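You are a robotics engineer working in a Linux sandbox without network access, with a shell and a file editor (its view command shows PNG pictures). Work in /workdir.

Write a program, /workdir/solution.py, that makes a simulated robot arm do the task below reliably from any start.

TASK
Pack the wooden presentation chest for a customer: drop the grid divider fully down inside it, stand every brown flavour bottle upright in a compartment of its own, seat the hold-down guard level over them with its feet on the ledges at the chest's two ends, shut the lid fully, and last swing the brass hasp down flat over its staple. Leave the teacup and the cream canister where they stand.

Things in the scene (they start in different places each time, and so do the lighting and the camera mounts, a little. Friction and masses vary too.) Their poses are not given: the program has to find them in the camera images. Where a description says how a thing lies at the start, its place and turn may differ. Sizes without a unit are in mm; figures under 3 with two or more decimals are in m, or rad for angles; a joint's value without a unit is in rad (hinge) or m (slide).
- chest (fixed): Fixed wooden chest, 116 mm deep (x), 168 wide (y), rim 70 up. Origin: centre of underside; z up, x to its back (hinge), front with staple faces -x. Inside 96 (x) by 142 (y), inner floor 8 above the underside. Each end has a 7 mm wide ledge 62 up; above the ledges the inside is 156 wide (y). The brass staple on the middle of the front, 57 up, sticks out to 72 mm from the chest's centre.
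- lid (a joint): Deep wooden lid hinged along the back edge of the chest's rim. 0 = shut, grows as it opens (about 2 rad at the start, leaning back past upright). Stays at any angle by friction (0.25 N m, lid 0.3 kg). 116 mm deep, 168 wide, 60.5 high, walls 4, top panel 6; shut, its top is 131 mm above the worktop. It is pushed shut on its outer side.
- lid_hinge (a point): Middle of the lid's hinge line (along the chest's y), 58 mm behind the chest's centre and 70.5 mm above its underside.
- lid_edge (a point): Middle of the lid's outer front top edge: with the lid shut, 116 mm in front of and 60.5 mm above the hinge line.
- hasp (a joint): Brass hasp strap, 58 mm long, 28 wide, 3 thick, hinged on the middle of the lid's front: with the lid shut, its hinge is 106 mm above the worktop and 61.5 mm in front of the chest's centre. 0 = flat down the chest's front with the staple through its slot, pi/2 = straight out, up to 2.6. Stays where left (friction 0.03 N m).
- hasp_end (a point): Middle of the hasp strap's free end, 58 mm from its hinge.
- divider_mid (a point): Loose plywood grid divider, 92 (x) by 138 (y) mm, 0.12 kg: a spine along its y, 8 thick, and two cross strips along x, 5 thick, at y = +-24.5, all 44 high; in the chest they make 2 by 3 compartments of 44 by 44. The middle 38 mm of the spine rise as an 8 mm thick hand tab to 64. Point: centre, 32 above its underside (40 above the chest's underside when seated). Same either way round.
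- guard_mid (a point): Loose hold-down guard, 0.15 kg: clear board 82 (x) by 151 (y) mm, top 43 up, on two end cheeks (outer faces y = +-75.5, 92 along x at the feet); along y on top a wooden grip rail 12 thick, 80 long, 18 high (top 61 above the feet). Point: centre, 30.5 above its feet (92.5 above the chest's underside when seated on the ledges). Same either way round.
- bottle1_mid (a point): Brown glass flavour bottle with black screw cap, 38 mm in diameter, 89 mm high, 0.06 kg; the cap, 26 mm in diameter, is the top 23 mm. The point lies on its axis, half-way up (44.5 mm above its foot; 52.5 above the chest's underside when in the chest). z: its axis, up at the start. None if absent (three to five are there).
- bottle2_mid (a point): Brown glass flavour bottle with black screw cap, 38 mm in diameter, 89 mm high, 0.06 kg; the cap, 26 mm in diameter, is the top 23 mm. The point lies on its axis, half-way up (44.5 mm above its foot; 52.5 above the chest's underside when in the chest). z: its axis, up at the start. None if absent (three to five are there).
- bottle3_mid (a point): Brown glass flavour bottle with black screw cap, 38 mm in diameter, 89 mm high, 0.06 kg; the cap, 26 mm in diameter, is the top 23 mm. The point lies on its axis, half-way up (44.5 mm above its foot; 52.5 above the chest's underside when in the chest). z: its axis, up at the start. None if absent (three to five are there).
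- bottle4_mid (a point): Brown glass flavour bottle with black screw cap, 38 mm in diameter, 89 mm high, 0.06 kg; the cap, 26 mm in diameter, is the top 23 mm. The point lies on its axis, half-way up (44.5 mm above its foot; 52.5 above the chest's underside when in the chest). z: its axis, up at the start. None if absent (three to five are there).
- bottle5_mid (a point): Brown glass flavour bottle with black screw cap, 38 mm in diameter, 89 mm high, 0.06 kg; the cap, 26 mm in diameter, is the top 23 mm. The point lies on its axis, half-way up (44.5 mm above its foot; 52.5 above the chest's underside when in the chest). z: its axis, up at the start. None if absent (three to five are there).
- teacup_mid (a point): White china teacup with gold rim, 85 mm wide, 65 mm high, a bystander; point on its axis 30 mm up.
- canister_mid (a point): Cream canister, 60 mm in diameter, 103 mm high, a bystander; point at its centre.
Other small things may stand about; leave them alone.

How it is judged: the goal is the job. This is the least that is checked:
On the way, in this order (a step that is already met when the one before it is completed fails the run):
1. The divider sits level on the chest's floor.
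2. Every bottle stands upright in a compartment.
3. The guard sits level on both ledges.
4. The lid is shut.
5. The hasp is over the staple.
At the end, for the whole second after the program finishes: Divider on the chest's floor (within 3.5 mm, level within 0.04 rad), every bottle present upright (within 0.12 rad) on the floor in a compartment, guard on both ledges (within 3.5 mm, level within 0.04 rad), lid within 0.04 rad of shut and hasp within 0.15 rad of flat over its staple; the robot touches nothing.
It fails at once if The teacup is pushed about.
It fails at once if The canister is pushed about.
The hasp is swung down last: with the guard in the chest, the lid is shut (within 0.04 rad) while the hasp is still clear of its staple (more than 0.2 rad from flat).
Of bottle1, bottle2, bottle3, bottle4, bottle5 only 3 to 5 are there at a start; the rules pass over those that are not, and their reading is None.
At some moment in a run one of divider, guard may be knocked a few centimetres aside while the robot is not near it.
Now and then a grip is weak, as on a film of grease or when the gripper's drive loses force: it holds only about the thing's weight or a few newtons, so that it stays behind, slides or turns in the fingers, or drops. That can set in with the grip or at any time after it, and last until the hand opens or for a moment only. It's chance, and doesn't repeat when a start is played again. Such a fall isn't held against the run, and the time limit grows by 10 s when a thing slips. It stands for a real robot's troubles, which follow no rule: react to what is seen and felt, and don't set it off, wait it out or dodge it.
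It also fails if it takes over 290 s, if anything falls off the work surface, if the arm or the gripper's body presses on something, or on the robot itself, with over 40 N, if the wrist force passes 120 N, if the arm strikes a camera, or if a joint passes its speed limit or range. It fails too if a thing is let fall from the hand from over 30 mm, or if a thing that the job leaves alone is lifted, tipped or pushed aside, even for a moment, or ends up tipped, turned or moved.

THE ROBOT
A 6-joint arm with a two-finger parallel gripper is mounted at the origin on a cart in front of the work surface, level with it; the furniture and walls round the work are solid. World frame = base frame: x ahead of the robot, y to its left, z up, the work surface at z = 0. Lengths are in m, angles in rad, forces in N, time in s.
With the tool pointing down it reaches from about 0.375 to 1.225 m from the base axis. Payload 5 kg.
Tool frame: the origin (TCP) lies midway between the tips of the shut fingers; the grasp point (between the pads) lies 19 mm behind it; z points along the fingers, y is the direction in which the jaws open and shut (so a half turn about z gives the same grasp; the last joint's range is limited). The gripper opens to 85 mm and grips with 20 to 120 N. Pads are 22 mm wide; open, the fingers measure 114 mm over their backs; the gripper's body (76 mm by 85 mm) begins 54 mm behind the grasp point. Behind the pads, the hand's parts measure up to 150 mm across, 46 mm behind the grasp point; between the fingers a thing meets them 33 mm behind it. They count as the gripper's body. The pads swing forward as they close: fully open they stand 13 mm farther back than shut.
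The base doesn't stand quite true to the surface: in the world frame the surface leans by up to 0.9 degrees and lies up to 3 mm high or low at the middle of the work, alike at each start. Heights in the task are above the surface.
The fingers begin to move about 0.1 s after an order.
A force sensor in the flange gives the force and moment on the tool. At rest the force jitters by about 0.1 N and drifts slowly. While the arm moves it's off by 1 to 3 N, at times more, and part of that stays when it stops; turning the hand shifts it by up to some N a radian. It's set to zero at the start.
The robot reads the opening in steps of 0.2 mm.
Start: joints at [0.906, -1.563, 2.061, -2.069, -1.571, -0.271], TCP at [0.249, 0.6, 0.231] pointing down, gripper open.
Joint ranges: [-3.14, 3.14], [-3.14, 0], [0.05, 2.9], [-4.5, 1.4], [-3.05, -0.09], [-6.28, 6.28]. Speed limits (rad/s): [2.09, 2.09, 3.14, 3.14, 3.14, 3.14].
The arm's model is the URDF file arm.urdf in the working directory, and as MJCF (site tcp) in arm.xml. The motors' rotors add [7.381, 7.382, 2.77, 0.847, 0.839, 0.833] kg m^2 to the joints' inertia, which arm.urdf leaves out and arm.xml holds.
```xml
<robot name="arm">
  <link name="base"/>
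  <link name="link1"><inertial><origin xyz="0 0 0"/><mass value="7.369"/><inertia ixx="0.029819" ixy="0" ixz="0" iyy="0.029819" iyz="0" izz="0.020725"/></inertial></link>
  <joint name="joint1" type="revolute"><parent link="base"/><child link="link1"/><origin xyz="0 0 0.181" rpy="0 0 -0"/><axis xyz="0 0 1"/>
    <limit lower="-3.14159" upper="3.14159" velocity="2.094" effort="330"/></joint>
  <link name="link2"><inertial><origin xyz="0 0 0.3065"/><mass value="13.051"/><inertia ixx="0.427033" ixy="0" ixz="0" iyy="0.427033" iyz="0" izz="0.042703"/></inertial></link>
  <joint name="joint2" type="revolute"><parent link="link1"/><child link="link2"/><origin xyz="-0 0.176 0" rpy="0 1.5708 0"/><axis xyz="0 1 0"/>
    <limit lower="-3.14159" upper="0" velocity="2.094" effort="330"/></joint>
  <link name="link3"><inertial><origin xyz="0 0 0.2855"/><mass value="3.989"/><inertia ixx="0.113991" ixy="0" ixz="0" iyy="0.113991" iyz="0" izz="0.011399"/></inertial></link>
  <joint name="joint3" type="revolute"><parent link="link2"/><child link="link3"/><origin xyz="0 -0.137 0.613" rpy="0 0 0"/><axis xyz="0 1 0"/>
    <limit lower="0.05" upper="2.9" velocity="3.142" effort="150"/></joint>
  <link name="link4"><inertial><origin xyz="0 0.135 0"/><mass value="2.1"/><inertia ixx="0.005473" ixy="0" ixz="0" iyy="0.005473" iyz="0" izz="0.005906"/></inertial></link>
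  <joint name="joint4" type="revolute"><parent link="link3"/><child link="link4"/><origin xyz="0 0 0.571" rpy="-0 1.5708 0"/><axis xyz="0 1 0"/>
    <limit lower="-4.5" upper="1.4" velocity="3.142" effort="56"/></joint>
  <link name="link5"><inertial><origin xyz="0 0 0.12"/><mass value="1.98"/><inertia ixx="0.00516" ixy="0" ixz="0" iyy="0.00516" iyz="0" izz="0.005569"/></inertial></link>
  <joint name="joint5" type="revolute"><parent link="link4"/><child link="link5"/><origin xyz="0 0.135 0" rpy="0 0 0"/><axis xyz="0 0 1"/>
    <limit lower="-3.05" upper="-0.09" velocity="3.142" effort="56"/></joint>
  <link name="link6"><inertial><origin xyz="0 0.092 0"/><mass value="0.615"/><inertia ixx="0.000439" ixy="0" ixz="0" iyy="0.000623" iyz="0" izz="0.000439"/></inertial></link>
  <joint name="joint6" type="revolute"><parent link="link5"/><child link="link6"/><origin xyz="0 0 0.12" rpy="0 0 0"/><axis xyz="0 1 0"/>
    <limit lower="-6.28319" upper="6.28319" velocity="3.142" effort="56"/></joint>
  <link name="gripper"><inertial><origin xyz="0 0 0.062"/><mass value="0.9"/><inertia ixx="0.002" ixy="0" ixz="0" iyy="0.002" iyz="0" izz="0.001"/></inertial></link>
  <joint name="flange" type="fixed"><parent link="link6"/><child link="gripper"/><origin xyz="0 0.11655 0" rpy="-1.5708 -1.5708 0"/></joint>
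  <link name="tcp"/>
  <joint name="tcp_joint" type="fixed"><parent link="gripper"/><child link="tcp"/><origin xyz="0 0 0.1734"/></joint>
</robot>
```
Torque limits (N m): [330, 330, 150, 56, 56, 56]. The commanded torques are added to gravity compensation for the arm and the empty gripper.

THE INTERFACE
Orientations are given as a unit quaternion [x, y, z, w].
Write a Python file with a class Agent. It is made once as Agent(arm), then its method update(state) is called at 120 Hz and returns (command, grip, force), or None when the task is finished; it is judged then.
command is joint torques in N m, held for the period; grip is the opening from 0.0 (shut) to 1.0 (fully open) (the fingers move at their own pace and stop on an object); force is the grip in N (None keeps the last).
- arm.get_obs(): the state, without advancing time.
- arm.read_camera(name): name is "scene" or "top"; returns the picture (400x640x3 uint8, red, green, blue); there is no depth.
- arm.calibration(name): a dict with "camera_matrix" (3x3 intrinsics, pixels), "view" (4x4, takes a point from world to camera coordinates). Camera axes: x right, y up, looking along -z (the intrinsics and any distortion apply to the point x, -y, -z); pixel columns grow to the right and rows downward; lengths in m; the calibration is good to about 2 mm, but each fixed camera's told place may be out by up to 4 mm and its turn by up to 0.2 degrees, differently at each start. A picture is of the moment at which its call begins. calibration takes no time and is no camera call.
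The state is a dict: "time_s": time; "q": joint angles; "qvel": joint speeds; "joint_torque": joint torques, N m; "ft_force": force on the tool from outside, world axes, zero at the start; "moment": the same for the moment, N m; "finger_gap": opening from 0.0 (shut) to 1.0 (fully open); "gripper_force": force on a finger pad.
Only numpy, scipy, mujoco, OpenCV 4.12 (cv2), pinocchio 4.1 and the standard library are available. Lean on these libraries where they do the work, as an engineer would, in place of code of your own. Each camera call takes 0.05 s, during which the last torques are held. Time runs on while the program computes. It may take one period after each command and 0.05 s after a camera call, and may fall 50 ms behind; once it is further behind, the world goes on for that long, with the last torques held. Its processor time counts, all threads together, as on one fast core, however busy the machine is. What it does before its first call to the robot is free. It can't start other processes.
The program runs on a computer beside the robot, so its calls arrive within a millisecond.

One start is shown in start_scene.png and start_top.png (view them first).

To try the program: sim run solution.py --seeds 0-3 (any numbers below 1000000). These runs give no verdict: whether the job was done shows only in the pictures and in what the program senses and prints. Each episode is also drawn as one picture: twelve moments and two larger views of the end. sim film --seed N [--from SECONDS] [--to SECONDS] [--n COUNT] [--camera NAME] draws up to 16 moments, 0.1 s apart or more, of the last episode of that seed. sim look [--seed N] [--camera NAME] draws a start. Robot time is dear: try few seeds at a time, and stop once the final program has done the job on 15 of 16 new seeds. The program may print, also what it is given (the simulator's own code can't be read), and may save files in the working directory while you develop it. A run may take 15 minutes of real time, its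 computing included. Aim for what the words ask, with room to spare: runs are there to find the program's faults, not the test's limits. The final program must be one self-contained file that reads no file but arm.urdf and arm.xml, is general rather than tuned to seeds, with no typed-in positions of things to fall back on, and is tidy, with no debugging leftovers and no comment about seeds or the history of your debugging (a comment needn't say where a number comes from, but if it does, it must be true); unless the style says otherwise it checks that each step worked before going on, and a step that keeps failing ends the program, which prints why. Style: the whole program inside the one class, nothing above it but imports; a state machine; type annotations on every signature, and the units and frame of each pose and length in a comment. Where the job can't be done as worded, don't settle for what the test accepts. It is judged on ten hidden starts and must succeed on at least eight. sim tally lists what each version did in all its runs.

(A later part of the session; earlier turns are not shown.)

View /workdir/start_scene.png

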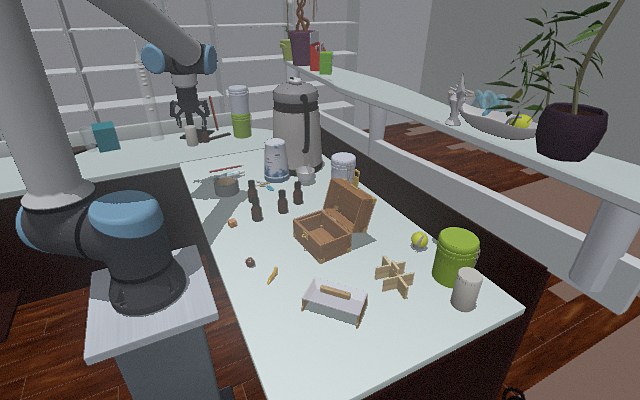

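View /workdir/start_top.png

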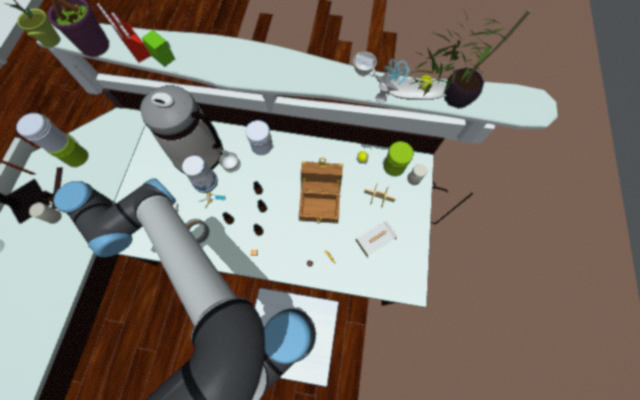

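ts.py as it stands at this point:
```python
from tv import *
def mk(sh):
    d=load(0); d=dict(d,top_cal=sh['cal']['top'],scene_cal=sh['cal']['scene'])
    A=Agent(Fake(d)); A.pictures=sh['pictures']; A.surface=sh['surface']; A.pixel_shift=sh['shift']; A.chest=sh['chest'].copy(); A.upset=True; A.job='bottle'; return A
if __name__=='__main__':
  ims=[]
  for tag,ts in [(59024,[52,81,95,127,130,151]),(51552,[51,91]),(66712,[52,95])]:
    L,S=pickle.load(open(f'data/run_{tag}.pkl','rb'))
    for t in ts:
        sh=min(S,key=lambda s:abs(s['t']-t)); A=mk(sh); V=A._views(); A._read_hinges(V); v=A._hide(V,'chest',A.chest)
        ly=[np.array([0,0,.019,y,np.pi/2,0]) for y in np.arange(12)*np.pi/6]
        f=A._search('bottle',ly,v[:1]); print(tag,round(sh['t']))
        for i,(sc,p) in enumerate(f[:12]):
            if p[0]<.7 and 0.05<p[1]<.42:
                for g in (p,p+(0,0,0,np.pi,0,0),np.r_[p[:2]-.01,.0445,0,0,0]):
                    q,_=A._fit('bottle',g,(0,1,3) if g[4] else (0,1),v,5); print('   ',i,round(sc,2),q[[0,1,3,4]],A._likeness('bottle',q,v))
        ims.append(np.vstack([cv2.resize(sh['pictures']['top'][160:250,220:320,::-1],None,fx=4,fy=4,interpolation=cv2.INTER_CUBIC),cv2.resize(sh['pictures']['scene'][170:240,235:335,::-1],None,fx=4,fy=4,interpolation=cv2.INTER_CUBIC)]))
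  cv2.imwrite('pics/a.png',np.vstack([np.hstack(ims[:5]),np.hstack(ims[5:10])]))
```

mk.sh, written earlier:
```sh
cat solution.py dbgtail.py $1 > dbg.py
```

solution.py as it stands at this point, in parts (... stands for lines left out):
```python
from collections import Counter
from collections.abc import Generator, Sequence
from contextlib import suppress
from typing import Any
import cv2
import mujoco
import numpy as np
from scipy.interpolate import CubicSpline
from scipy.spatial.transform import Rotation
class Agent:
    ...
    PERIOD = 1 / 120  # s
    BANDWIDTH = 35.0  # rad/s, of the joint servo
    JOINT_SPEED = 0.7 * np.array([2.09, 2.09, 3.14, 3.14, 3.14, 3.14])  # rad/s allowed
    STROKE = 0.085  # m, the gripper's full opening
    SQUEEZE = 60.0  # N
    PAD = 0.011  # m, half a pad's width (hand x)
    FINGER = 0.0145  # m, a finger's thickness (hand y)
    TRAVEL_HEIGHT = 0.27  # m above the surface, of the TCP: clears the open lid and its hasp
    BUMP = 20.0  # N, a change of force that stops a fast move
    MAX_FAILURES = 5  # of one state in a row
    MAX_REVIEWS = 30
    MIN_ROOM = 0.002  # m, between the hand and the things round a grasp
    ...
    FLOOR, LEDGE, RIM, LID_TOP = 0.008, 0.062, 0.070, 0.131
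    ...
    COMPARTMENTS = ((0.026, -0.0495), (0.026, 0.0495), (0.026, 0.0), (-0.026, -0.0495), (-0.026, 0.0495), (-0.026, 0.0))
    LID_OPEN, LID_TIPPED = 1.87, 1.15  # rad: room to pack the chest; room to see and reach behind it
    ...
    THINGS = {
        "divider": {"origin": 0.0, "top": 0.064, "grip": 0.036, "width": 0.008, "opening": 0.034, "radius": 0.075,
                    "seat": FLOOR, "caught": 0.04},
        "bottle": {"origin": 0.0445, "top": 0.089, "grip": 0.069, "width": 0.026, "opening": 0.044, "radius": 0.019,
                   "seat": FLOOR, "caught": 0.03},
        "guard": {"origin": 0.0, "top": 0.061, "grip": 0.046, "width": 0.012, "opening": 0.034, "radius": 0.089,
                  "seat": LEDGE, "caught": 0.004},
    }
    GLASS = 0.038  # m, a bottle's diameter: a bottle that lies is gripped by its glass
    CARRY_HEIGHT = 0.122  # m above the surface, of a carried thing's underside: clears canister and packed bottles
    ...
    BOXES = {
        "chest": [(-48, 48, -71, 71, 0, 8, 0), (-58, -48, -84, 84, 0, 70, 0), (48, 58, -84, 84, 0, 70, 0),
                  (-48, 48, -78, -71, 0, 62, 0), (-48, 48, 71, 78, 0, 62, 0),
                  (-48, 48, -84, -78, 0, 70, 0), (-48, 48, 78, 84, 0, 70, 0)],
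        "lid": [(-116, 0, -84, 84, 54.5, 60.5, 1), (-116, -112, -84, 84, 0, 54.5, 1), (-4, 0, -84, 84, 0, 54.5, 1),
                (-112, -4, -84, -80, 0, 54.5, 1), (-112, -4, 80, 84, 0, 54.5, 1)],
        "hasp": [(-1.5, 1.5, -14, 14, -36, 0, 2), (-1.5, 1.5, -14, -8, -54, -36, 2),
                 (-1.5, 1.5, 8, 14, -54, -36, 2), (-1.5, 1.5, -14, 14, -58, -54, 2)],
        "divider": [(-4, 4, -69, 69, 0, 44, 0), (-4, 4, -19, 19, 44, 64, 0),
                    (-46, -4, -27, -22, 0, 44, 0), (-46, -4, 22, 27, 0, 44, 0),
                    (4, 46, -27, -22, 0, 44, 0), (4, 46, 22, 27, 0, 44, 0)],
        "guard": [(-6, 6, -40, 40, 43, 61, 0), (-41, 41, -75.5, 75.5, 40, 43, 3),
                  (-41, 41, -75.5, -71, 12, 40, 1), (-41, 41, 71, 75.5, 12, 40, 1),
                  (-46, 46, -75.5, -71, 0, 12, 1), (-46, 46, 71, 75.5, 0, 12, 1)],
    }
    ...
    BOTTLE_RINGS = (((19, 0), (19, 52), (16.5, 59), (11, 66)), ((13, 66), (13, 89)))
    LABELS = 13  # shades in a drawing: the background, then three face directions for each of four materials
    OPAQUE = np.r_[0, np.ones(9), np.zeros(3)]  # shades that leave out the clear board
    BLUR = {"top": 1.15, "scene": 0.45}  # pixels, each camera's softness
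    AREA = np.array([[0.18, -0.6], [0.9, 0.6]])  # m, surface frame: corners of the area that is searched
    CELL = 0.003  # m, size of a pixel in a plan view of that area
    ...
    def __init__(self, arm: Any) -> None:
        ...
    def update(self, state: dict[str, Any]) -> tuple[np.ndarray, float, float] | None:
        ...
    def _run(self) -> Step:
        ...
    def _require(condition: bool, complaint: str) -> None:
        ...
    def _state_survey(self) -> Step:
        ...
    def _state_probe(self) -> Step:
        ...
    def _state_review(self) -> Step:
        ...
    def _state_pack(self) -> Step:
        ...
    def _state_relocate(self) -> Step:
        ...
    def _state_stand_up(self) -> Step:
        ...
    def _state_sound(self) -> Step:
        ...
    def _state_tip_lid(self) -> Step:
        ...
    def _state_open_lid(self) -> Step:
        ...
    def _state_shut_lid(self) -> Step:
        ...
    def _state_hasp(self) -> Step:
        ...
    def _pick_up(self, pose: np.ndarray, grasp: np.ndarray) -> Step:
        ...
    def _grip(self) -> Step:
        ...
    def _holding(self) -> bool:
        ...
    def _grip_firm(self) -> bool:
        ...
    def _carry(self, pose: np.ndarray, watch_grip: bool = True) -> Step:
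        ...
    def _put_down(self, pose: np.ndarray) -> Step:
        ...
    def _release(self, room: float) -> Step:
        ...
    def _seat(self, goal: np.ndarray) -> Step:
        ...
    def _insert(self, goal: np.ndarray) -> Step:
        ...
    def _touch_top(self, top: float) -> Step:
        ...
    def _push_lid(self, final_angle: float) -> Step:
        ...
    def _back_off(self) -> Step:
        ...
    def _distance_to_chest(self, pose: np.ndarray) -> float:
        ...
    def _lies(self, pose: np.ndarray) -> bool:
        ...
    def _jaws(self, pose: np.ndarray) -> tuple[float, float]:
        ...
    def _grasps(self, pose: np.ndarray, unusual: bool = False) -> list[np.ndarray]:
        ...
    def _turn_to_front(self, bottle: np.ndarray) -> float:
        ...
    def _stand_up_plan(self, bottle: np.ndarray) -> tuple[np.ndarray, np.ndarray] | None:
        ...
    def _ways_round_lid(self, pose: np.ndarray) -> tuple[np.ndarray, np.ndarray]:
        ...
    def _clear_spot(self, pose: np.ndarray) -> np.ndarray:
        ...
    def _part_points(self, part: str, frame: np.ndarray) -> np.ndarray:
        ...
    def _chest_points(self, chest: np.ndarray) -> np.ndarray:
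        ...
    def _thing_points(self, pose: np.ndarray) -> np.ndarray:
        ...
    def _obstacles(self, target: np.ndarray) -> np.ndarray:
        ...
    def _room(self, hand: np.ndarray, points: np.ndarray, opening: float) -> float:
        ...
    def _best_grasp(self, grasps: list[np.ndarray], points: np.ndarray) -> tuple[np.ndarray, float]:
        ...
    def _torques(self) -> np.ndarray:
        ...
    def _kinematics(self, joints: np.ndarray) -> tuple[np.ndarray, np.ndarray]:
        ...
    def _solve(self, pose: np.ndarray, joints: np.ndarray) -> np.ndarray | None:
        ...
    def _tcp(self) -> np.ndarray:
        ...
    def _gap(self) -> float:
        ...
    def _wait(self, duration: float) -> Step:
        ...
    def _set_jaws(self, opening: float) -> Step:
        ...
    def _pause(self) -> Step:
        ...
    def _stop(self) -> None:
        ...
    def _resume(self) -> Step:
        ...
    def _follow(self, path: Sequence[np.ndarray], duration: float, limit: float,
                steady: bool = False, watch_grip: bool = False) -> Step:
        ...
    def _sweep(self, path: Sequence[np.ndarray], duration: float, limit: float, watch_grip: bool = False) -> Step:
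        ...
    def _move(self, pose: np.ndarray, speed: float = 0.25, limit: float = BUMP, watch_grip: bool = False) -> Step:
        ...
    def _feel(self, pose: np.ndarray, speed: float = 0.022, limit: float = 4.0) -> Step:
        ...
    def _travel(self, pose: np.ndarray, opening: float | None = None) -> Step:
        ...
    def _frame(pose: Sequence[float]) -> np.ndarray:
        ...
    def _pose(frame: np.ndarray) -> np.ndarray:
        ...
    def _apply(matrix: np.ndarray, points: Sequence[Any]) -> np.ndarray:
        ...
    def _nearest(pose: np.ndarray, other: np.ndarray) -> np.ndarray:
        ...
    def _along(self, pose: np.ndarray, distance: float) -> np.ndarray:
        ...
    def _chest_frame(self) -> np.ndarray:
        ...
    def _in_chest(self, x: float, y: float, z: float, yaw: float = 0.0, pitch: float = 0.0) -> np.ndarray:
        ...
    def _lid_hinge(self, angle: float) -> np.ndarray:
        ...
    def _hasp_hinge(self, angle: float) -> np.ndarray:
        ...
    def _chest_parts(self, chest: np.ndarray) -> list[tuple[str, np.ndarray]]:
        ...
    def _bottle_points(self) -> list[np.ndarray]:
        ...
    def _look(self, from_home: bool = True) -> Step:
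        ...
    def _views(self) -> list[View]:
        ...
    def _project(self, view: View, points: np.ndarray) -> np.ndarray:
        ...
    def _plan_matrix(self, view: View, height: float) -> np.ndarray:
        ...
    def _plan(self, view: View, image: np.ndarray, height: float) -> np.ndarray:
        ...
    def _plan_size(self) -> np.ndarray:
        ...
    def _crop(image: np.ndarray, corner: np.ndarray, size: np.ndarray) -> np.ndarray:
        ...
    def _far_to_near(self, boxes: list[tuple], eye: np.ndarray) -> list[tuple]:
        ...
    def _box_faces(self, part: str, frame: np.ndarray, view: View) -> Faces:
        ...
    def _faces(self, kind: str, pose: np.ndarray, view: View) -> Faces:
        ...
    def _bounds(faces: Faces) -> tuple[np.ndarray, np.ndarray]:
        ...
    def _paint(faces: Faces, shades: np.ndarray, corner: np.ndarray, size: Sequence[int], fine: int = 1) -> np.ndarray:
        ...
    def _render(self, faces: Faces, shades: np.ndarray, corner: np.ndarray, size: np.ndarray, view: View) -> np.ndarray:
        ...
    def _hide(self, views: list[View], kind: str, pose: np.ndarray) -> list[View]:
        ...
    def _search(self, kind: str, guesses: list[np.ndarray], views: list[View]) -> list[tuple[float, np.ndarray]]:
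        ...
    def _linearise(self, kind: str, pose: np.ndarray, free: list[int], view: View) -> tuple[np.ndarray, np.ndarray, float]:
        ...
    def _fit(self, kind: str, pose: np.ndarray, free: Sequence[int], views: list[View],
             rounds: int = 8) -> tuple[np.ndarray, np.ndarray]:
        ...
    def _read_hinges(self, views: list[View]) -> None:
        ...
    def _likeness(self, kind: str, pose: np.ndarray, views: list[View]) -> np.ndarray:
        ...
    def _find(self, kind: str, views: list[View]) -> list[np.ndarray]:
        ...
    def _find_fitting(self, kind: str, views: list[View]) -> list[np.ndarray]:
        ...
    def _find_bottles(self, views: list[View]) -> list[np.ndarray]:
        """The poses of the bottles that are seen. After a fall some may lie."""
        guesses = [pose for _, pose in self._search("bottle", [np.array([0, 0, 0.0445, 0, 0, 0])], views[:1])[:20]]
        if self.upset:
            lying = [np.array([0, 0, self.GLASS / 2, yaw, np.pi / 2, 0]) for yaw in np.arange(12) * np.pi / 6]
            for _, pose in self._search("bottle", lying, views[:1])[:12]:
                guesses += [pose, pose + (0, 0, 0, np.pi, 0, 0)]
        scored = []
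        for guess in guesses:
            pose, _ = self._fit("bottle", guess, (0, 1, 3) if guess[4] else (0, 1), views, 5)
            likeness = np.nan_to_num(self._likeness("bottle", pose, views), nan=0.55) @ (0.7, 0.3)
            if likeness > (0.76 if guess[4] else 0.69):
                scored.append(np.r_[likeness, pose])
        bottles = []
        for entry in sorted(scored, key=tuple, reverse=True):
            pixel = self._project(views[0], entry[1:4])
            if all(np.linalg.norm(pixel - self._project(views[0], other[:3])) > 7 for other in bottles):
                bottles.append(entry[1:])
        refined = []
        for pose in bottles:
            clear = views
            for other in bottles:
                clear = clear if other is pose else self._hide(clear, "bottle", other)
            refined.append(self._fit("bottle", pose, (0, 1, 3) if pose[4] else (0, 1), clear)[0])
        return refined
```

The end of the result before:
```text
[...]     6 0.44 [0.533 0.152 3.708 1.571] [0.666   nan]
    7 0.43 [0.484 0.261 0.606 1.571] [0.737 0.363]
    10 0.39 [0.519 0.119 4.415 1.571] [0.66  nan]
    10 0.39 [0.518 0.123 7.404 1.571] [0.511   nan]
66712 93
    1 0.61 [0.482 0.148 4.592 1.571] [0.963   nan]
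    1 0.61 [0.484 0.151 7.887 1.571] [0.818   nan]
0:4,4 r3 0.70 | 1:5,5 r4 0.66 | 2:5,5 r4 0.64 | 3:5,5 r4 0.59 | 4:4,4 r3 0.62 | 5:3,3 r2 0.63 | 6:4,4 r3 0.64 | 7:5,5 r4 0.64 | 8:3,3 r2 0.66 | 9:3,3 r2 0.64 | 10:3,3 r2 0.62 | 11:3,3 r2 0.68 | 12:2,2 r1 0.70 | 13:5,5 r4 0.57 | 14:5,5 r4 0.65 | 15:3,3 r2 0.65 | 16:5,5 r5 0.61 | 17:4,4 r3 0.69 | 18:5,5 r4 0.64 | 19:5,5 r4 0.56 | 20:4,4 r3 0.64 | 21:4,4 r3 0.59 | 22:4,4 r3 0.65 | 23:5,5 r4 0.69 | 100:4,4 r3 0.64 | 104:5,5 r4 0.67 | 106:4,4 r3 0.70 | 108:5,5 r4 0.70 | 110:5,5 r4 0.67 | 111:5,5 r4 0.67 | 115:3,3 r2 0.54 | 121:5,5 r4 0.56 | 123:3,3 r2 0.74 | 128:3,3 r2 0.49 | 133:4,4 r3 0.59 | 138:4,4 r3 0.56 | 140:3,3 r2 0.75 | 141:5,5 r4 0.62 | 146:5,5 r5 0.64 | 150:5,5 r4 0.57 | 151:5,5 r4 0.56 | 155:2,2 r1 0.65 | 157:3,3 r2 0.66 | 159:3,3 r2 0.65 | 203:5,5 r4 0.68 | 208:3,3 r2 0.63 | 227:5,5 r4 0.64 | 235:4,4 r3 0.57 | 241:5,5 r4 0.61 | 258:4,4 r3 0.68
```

```bash
cd /workdir; sed -i 's/views\[:1\])\[:20\]/views[:1])[:14]/; s/views\[:1\])\[:12\]/views[:1])[:10]/' solution.py; sh mk.sh inj1.py; time sim run dbg.py --seeds 5,10 2>&1 | grep -v '^ *$'
```

```text
seed 5: ran (176.02 s, 8.95 s of it while the program computed)
  peaks (forces smoothed over 0.04 s; joint_speed as a share of its limit): {'wrist_N': 39.46, 'joint_speed': 0.69}
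  printed:
    [0.0] survey [0.2] probe [16.6] review 
       lid [1.85 1.5 ] divider [(0.449, -0.316, 1.83, 0.0)]
    [19.4] pack INJECT offset
    (1 -0.0 4.0 97.6) (1 0.0 6.5 97.6) (1 0.0 1.5 44.0) (1 0.1 -0.0 72.0) [37.3] review 
       lid [1.85 1.5 ] bottle [(0.46, 0.247, 0.0, 0.0), (0.519, 0.144, 0.0, 0.0), (0.665, 0.245, 0.0, 0.0)]
    [40.1] pack INJECT topple 2
    47.1 s, pack: the hand met resistance
    While taking the bottle back: the hand met resistance
    [48.1] review 
       lid [1.86 1.5 ] bottle [(0.46, 0.247, 0.0, 0.0), (0.483, 0.149, 4.587, 1.571), (0.665, 0.245, 0.0, 0.0)]
    [50.7] pack (1 26.0 -49.5 77.1) [62.6] pack (1 21.1 49.5 120.8) (1 23.5 49.5 77.1) [75.4] review 
       lid [1.86 1.51] bottle [(0.482, 0.148, 4.579, 1.571)]
    [78.0] relocate (1 -62.3 242.3 8.4) [88.0] review 
       lid [1.86 1.5 ] bottle [(0.419, 0.267, 4.6, 1.571)]
    [90.4] stand_up (1 -62.7 247.7 45.1) [104.2] review 
       lid [1.86 1.5 ] bottle [(0.421, 0.265, 0.0, 0.0)]
    [107.2] pack (1 26.0 -0.0 77.2) [119.5] tip_lid [125.4] review 
       lid [1.2  1.52] bottle []
    [127.8] open_lid [133.6] review 
       lid [1.86 1.51] bottle []
       lid [1.86 1.51] guard [(0.585, -0.231, 2.533, 0.0)]
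    [136.2] pack INJECT offset
    (1 -0.1 4.0 108.1) (1 0.1 -0.0 123.0) [151.7] shut_lid (1 -18.9 -62.1 131.0) [162.9] hasp (1 -73.3 0.0 76.7) Chest packed with 3 bottles and fastened after 174.4 s.
    tag 66712 end [-0.0109  0.001 ]
seed 10: ran (158.92 s, 7.12 s of it while the program computed)
  peaks (forces smoothed over 0.04 s; joint_speed as a share of its limit): {'wrist_N': 17.45, 'joint_speed': 0.69}
  printed:
    [0.0] survey [0.2] probe [17.6] review 
       lid [1.89 1.39] divider [(0.64, -0.321, 2.065, 0.0)]
    [20.7] pack INJECT offset
    (1 0.0 3.8 89.2) 33.9 s, pack: the hand met resistance
    (1 183.9 -257.9 47.2) [41.1] review 
       lid [1.89 1.39] divider [(0.645, -0.32, 2.059, 0.0)]
    [44.2] pack INJECT offset
    (1 0.0 4.0 97.6) (1 -0.0 6.5 97.8) (1 -0.0 1.5 44.1) (1 0.1 -0.0 72.0) [62.9] review 
       lid [1.89 1.39] bottle [(0.602, 0.133, 0.0, 0.0), (0.404, 0.263, 0.0, 0.0), (0.597, 0.313, 0.0, 0.0)]
    [65.7] pack (1 26.0 -49.5 77.1) [77.8] pack (1 21.1 49.5 120.8) (1 23.6 49.5 77.2) [90.3] pack (1 26.1 -0.0 77.2) [102.6] tip_lid [108.7] review 
       lid [1.2  1.36] bottle []
    [111.1] open_lid [116.8] review 
       lid [1.86 1.37] bottle []
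       lid [1.86 1.37] guard [(0.34, -0.296, 1.781, 0.0)]
    [119.5] pack INJECT offset
    (1 0.0 4.0 108.1) (1 0.1 -0.0 123.0) [134.6] shut_lid (1 -18.9 -62.1 131.0) [145.9] hasp (1 -73.3 0.1 76.8) Chest packed with 3 bottles and fastened after 157.4 s.
    tag 59024 end [-0.0089  0.0009]
seed 5 drawn, picture: /workdir/pics/film_67_5.png
seed 10 drawn, picture: /workdir/pics/film_67_10.png
2 run

real	2m39.337s
user	0m0.025s
sys	0m0.002s
```

```bash
cd /workdir; sh mk.sh; cat > short.sh <<'E'
grep -v '^ *$' | grep -v 'drawn\|printed' | sed -E 's/\(1 -?2[56]\.[0-9] -?[0-9.]+ 7[67]\.[0-9]\)/ok/g; s/\(1 -?0\.[0-9] -?0\.[0-9] (44|43|72|108|123)\.[0-9]\)/ok/g; s/\(forces smoothed.*limit\)//' | grep -v '^ *lid .*\(bottle \[\]\)' | sed -E 's/, 0\.0, 0\.0\)/)/g' | tr '\n' ' ' | sed -E 's/ +/ /g; s/seed /\n\nseed /g'
E
time sim run dbg.py --seeds 11,17,18,20,23,108,146,227 2>&1 | sh short.sh
```

```text


seed 11: ran (130.26 s, 4.34 s of it while the program computed) peaks : {'wrist_N': 16.22, 'joint_speed': 0.69} [0.0] survey [0.2] probe [16.4] review lid [1.87 1.9 ] divider [(0.346, -0.404, 0.985, 0.0)] [19.3] pack ok ok [37.0] review lid [1.86 1.9 ] bottle [(0.519, 0.34), (0.451, 0.342), (0.39, 0.253)] [39.7] pack ok [51.6] pack ok [63.0] pack ok [74.6] tip_lid [80.6] review [83.0] open_lid [88.2] review lid [1.86 1.9 ] guard [(0.59, -0.318, 1.291, 0.0)] [90.8] pack ok ok [106.4] shut_lid (1 -18.8 -62.1 131.0) [117.5] hasp (1 -73.3 0.0 76.8) Chest packed with 3 bottles and fastened after 128.7 s. tag 83181 end [-0.0197 0.0008] 

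seed 17: ran (159.87 s, 7.27 s of it while the program computed) peaks : {'wrist_N': 18.08, 'joint_speed': 0.68} [0.0] survey [0.2] probe [16.7] review lid [1.87 1.54] divider [(0.49, -0.382, 0.981, 0.0)] [19.8] pack ok ok [37.4] review lid [1.87 1.54] bottle [(0.355, 0.34), (0.52, 0.336), (0.405, 0.279), (0.379, 0.198)] [40.1] pack 45.3 s, pack: the grip on the bottle weakened (1 -52.2 155.8 67.8) [46.7] review lid [1.87 1.54] bottle [(0.355, 0.34), (0.52, 0.336), (0.404, 0.278), (0.378, 0.199)] [49.1] pack 54.0 s, pack: the grip on the bottle weakened (0 -52.5 156.3 66.1) [55.5] review lid [1.87 1.54] bottle [(0.355, 0.34), (0.52, 0.336), (0.404, 0.279), (0.378, 0.199)] [57.9] pack ok [69.3] pack ok [80.3] pack ok [92.0] pack ok [104.5] tip_lid [110.4] review [112.8] open_lid [118.6] review lid [1.87 1.52] guard [(0.394, -0.16, 0.114, 0.0)] [121.1] pack ok ok [135.4] shut_lid (1 -19.0 -62.1 131.0) [146.5] hasp (1 -73.3 0.0 76.7) Chest packed with 4 bottles and fastened after 158.3 s. tag 61484 end [-0.0066 -0.0059] 

seed 18: ran (141.26 s, 9.68 s of it while the program computed) peaks : {'wrist_N': 17.38, 'joint_speed': 0.69} [0.0] survey [0.2] probe [16.5] review lid [1.94 1.7 ] divider [(0.494, -0.21, 1.35, 0.0)] [19.3] pack ok ok [35.8] review lid [1.94 1.7 ] bottle [(0.553, 0.349), (0.433, 0.26), (0.646, 0.287), (0.426, 0.36), (0.525, 0.21)] [38.4] pack ok [50.0] pack ok [60.3] pack ok [71.7] pack ok [84.0] pack ok [96.0] review lid [1.94 1.7 ] guard [(0.48, -0.335, 1.236, 0.0)] [98.5] pack 103.1 s, pack: the guard has moved [103.9] review lid [1.94 1.7 ] guard [(0.48, -0.335, 1.237, 0.0)] [107.0] pack 112.2 s, pack: the guard has moved [113.0] review lid [1.94 1.7 ] guard [(0.48, -0.335, 1.238, 0.0)] [116.1] pack 121.2 s, pack: the guard has moved [122.0] review lid [1.94 1.7 ] guard [(0.48, -0.335, 1.237, 0.0)] [125.2] pack 130.2 s, pack: the guard has moved [131.0] review lid [1.94 1.7 ] guard [(0.48, -0.335, 1.237, 0.0)] [134.1] pack 139.2 s, pack: the guard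 has moved Giving up: 'pack' failed 5 times running, last because the guard has moved. tag 79832 end [1.9372 1.7014] 

seed 20: ran (156.22 s, 6.26 s of it while the program computed) peaks : {'wrist_N': 12.6, 'joint_speed': 0.69} [0.0] survey [0.2] probe [17.5] review lid [1.87 1.33] divider [(0.423, -0.307, 0.878, 0.0)] [20.7] pack ok ok [36.3] review lid [1.87 1.32] bottle [(0.396, 0.275), (0.461, 0.334), (0.459, 0.183), (0.484, 0.266)] [39.1] pack ok [51.7] pack ok [63.5] pack ok [75.9] pack ok [88.9] tip_lid [94.8] review [97.3] open_lid [102.6] review lid [1.83 1.36] guard [(0.614, -0.349, 2.693, 0.0)] [105.2] pack 112.5 s, pack: the grip on the guard weakened (1 62.0 -278.7 43.4) [114.3] review lid [1.83 1.37] guard [(0.613, -0.349, 2.696, 0.0)] [117.5] pack ok ok [131.9] shut_lid (1 -18.9 -62.1 131.0) [143.2] hasp (1 -73.3 0.1 76.8) Chest packed with 4 bottles and fastened after 154.6 s. tag 62938 end [-0.0317 0.0035] 

seed 23: ran (153.58 s, 6.28 s of it while the program computed) peaks : {'wrist_N': 14.79, 'joint_speed': 0.68} [0.0] survey [0.2] probe [17.2] review lid [1.92 1.84] divider [(0.523, -0.363, 2.33, 0.0)] [20.4] pack ok ok [36.6] review lid [1.92 1.84] bottle [(0.569, 0.15), (0.611, 0.324), (0.424, 0.391), (0.503, 0.174), (0.335, 0.26)] [39.5] pack ok [51.5] pack ok [62.7] pack ok [75.3] pack 80.0 s, pack: the grip on the bottle weakened (0 21.9 431.5 66.1) [81.7] review lid [1.92 1.83] bottle [(0.611, 0.324), (0.424, 0.391)] [84.1] pack ok [97.5] pack ok [110.5] review lid [1.92 1.82] guard [(0.308, -0.373, 1.212, 0.0)] [113.3] pack ok ok [129.0] shut_lid (1 -19.0 -62.1 131.0) [140.6] hasp (1 -73.3 0.1 76.8) Chest packed with 5 bottles and fastened after 152.0 s. tag 86992 end [-0.0017 -0.0041] 

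seed 108: ran (164.27 s, 7.46 s of it while the program computed) peaks : {'wrist_N': 15.09, 'joint_speed': 0.69} [0.0] survey [0.2] probe [16.6] review lid [1.85 1.39] divider [(0.448, -0.229, 0.582, 0.0)] [19.4] pack ok ok [35.7] review lid [1.86 1.32] bottle [(0.466, 0.322), (0.333, 0.312), (0.621, 0.248), (0.527, 0.267), (0.573, 0.369)] [38.4] pack 43.5 s, pack: the grip on the bottle weakened (0 31.5 152.2 66.1) [45.1] review lid [1.86 1.31] bottle [(0.466, 0.322), (0.333, 0.312), (0.621, 0.248), (0.527, 0.267), (0.573, 0.369)] [47.5] pack ok [58.8] pack ok [70.9] pack ok [81.8] pack ok [93.2] pack ok [104.7] review lid [1.86 1.31] guard [(0.575, -0.309, 2.496, 0.0)] [107.2] pack 117.4 s, pack: the grip on the guard weakened (1 117.7 -419.1 45.8) [121.8] review lid [1.86 1.31] guard [(0.574, -0.308, 2.49, 0.0)] [125.0] pack ok ok [140.8] shut_lid (1 -18.9 -62.0 131.0) [151.8] hasp (1 -73.3 0.0 76.7) Chest packed with 5 bottles and fastened after 162.7 s. tag 103978 end [-0.0121 0.0045] 

seed 146: ran (138.33 s, 4.08 s of it while the program computed) peaks : {'wrist_N': 18.13, 'joint_speed': 0.69} [0.0] survey [0.2] probe [17.6] review lid [1.96 1.34] divider [(0.366, -0.318, 0.624, 0.0)] [20.6] pack ok ok [37.6] review lid [1.96 1.34] bottle [(0.398, 0.281), (0.57, 0.285), (0.498, 0.241), (0.328, 0.285), (0.374, 0.203)] [40.3] pack ok [51.8] pack ok [62.2] pack ok [73.1] pack ok [84.7] pack ok [95.5] review lid [1.96 1.32] guard [(0.608, -0.322, 0.078, 0.0)] [98.0] pack (1 -0.0 0.0 115.5) (1 0.0 -2.5 115.4) (1 0.0 2.5 108.2) ok [114.8] shut_lid (1 -18.9 -62.1 131.0) [126.0] hasp (1 -73.3 0.0 76.8) Chest packed with 5 bottles and fastened after 136.8 s. tag 48731 end [ 0.0004 -0.0011] 

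seed 227: stopped at 56.68 s: the arm or the gripper's body pressed on something with over 40 N (arm wrist2 on ornament_1_c2) (56.68 s, 5.69 s of it while the program computed) peaks : {'wrist_N': 45.38, 'joint_speed': 0.69} [0.0] survey [0.2] probe [16.3] review lid [1.96 1.49] divider [(0.595, -0.215, 2.063, 0.0)] [19.9] tip_lid [26.8] review lid [1.2 1.91] divider [(0.596, -0.215, 2.059, 0.0)] [29.5] relocate 39.6 s, relocate: the hand met resistance While taking the divider back: the hand met resistance [40.6] review lid [1.2 2. ] divider [(0.542, -0.369, 2.069, -0.3)] [43.8] open_lid [50.3] review lid [1.85 1.53] divider [(0.542, -0.369, 2.062, -0.307)] [53.2] pack 8 run 

real	7m6.191s
user	0m0.049s
sys	0m0.010s
```

```bash
cd /workdir; ls -t pics | head -8 | tr '\n' ' '; sim film --seed 227 --from 33 --to 56.6 --n 12; python3 - <<'E'
from ts import *
L,S=pickle.load(open('data/run_79832.pkl','rb'))
ims=[]
for sh in S[3:7]:
    A=mk(sh); A.upset=False; V=A._views()
    if sh['st']=='review':
        p=A._find('guard',V)[0]
        if not len(p): continue
        b,q=A._fit('guard',p,(0,1,3),A._hide(V[1:],'chest',A.chest)); print(sh['t'],p,b,q)
    elif 'b' in dir():
        print(sh['t'],A._fit('guard',b,(0,1,3),A._hide(V[1:],'chest',A.chest)))
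    ims.append(cv2.resize(sh['pictures']['scene'][220:330,320:450,::-1],None,fx=4,fy=4,interpolation=cv2.INTER_CUBIC))
cv2.imwrite('pics/a.png',np.hstack(ims))
E
```

View /workdir/pics/a.png

```text
film_75_227.png film_75_146.png film_75_108.png film_75_23.png film_75_20.png film_75_18.png film_75_17.png film_75_11.png picture: /workdir/pics/part_2_227.png
38.4 [ 0.48  -0.335  0.     1.237  0.     0.   ] [ 0.48  -0.335  0.     1.237  0.     0.   ] [0.876]
98.4917 [ 0.48  -0.335  0.     1.236  0.     0.   ] [ 0.48  -0.335  0.     1.237  0.     0.   ] [0.875]
103.1417 (array([ 0.481, -0.332,  0.   ,  1.231,  0.   ,  0.   ]), array([0.886]))
107.05 [ 0.48  -0.335  0.     1.237  0.     0.   ] [ 0.48  -0.335  0.     1.237  0.     0.   ] [0.877]
```

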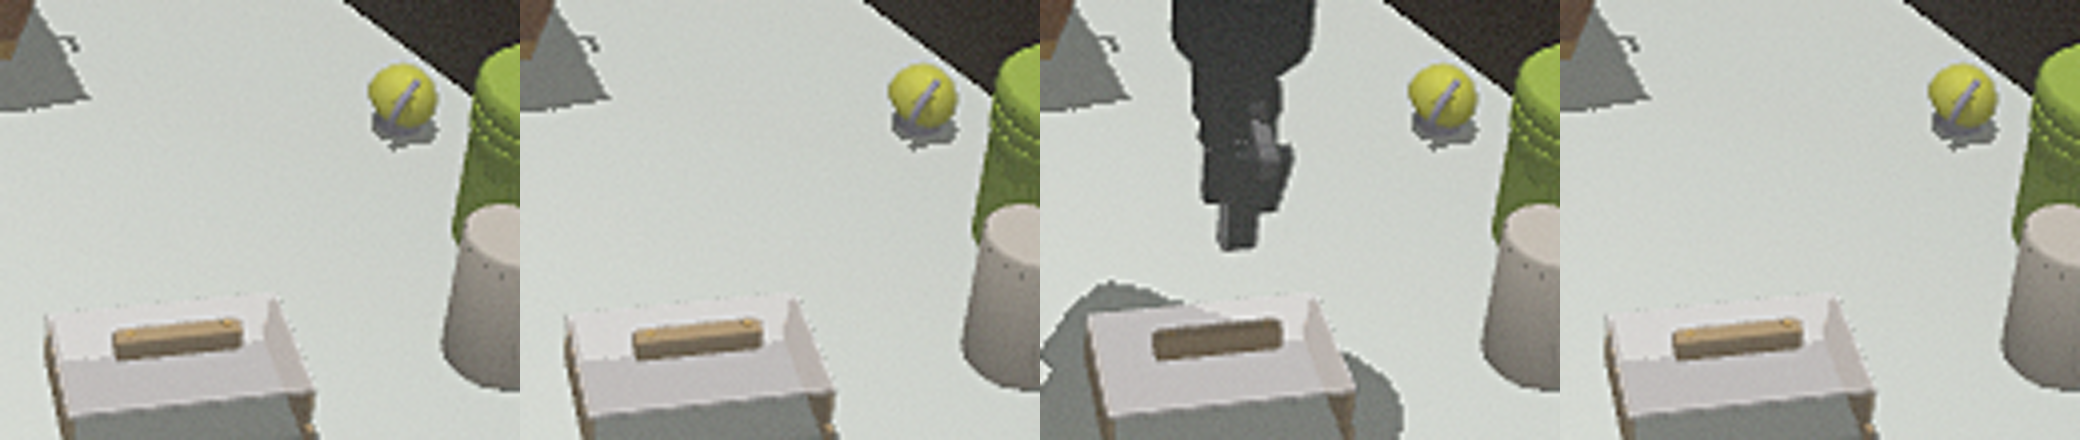

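View /workdir/pics/part_2_227.png

```bash
cd /workdir; ls -t data/run_* | head -3; python3 - <<'E'
from ts import *
d=load(227); tag='%.0f'%(d['top_cal']['view'][0,3]*-1e6); L,S=pickle.load(open(f'data/run_{tag}.pkl','rb')); print(tag,L[-1,0])
for r in L[(L[:,0]>33)][::40]: print(r[[0,1,2,3,4,5,6,7,8,9,13,14]])
sh=[s for s in S if s['st']=='review'][1]; A=mk(sh); A.job='divider'; A.upset=False; V=A._views(); A._read_hinges(V); p=A._find('divider',V)[0]; sp=A._clear_spot(p); print(sp)
v=V[0]; even=cv2.morphologyEx(v["light"],cv2.MORPH_GRADIENT,np.ones((3,3)))<.15; bare=(v["light"]>.5)&(abs(v["warm"])<.08)&even
a=A._plan(v,sh['pictures']['top'][:,:,::-1].copy(),0); b=cv2.cvtColor(A._plan(v,bare.astype(np.uint8)*255,0),cv2.COLOR_GRAY2BGR)
for im in (a,b): cv2.circle(im,tuple(((sp-A.AREA[0])/A.CELL).astype(int)),25,(0,0,255))
cv2.imwrite('pics/a.png',cv2.resize(np.hstack([a,b]),None,fx=2,fy=2))
E
```

View /workdir/pics/a.png

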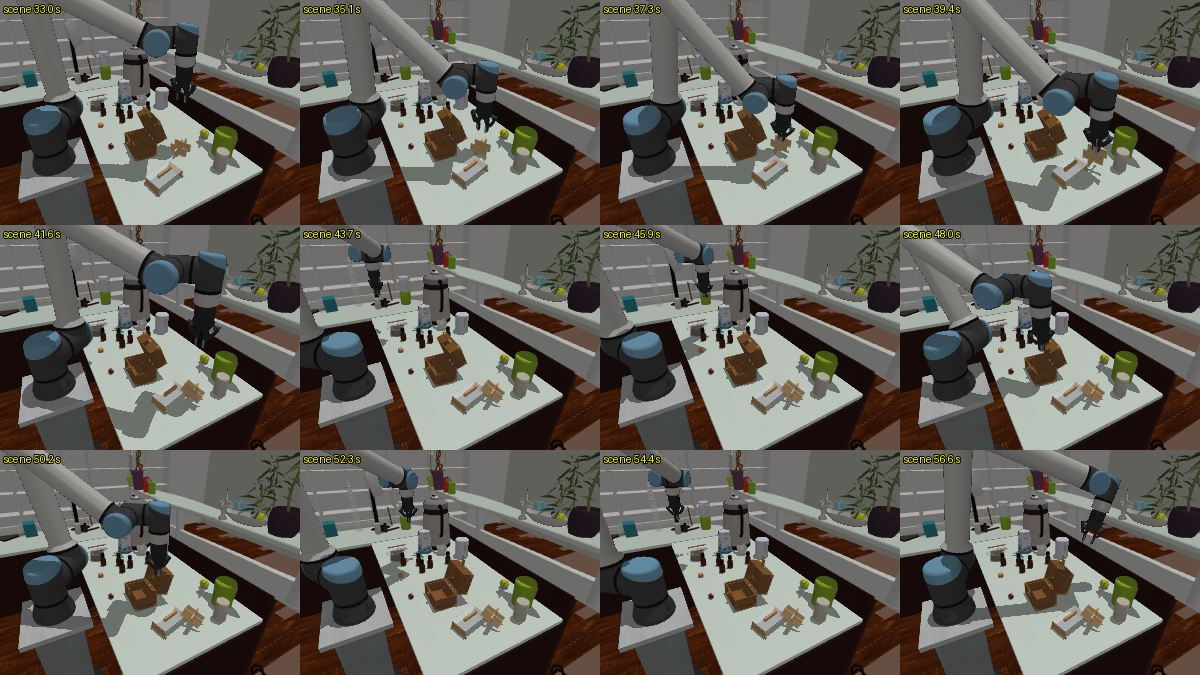

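```text
data/run_103978.pkl
data/run_48731.pkl
data/run_86992.pkl
74114 43.6167
[33.008  0.61  -0.171  0.27   0.387  0.     0.     0.563 -0.81   0.265 33.92   0.   ]
[33.342  0.597 -0.211  0.27   0.478  0.     0.     1.019 -0.328  0.492 33.92   0.   ]
[33.675  0.596 -0.215  0.269  0.488  0.     0.     0.688 -0.016  1.611 33.92   0.   ]
[34.008  0.596 -0.215  0.187  0.488  0.     0.     0.538 -0.318  0.171 33.92   0.   ]
[34.342  0.596 -0.215  0.136  0.488  0.     0.     1.047 -0.927  0.085 33.92   0.   ]
[34.775  0.596 -0.215  0.135  0.488 -0.    -0.     0.943 -0.635 -0.037 33.92   0.   ]
[35.108  0.596 -0.215  0.125  0.488 -0.    -0.     1.007 -1.304  0.72  33.92   0.   ]
[35.442  0.596 -0.215  0.1    0.488 -0.    -0.     0.772 -1.342  0.551 33.92   0.   ]
[35.775  0.596 -0.215  0.07   0.488 -0.    -0.     1.119 -0.554 -0.28  33.92   0.   ]
[36.108  0.596 -0.215  0.046  0.488 -0.    -0.     0.238 -0.701  0.137 33.92   0.   ]
[36.442  0.596 -0.215  0.036  0.488 -0.    -0.     0.57  -1.121  0.724 33.92   0.   ]
[36.775  0.596 -0.215  0.036  0.488 -0.    -0.     1.099 -0.846  0.482 25.639  0.   ]
[37.108  0.596 -0.215  0.038  0.488 -0.    -0.     0.735 -0.577 -1.362  7.007 58.533]
[37.442  0.596 -0.215  0.099  0.488 -0.    -0.     0.41  -2.197 -1.586  7.007 58.533]
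[37.775  0.596 -0.215  0.157  0.488 -0.    -0.     0.916 -1.213  0.193  7.007 58.536]
[38.108  0.594 -0.242  0.158  0.488 -0.    -0.     0.575 -0.233 -1.331  7.007 58.533]
[38.442  0.592 -0.266  0.158  0.488 -0.    -0.     0.924  0.842 -0.749  7.007 58.525]
[38.775  0.57  -0.332  0.158  0.488 -0.    -0.     1.247 -0.565 -0.976  7.007 58.524]
[39.108  0.558 -0.366  0.158  0.488 -0.    -0.     0.29  -0.471 -0.831  7.007 58.525]
[39.442  0.558 -0.366  0.112  0.488 -0.    -0.     0.365 -0.591 -0.141  7.007 58.525]
[39.775  0.559 -0.367  0.079  0.488 -0.001 -0.004  0.574  0.189  1.269  7.007 59.059]
[40.108  0.559 -0.367  0.082  0.488 -0.001 -0.004  0.334 -1.018 -0.932 21.021  0.117]
[40.442  0.559 -0.367  0.123  0.488 -0.001 -0.004  0.967 -0.611  1.366 21.021  0.   ]
[40.775  0.559 -0.367  0.14   0.488 -0.001 -0.004  0.221 -1.032 -2.908 21.021  0.   ]
[41.108  0.559 -0.367  0.24   0.488 -0.001 -0.004  1.076 -0.893  1.099 21.021  0.   ]
[41.442  0.559 -0.367  0.27   0.488 -0.001 -0.004  0.664 -1.873 -0.007 21.021  0.   ]
[41.775  0.585 -0.322  0.27   0.488 -0.001 -0.004 -0.547 -2.163  0.015 21.021  0.   ]
[42.108  0.647 -0.151  0.27   0.488 -0.001 -0.003  0.615 -2.548  0.095 21.021  0.   ]
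[42.442  0.646  0.136  0.27   0.488 -0.    -0.002  3.759  0.851  0.793 21.021  0.   ]
[42.775  0.511  0.409  0.27   0.488 -0.    -0.001  1.749  0.593  0.409 21.021  0.   ]
[43.108  0.34   0.555  0.27   0.488 -0.    -0.     0.069  1.2    0.839 21.021  0.   ]
[43.442  0.256  0.597  0.27   0.488 -0.    -0.    -0.429 -0.627  0.536 21.021  0.   ]
[ 0.558 -0.366]
```

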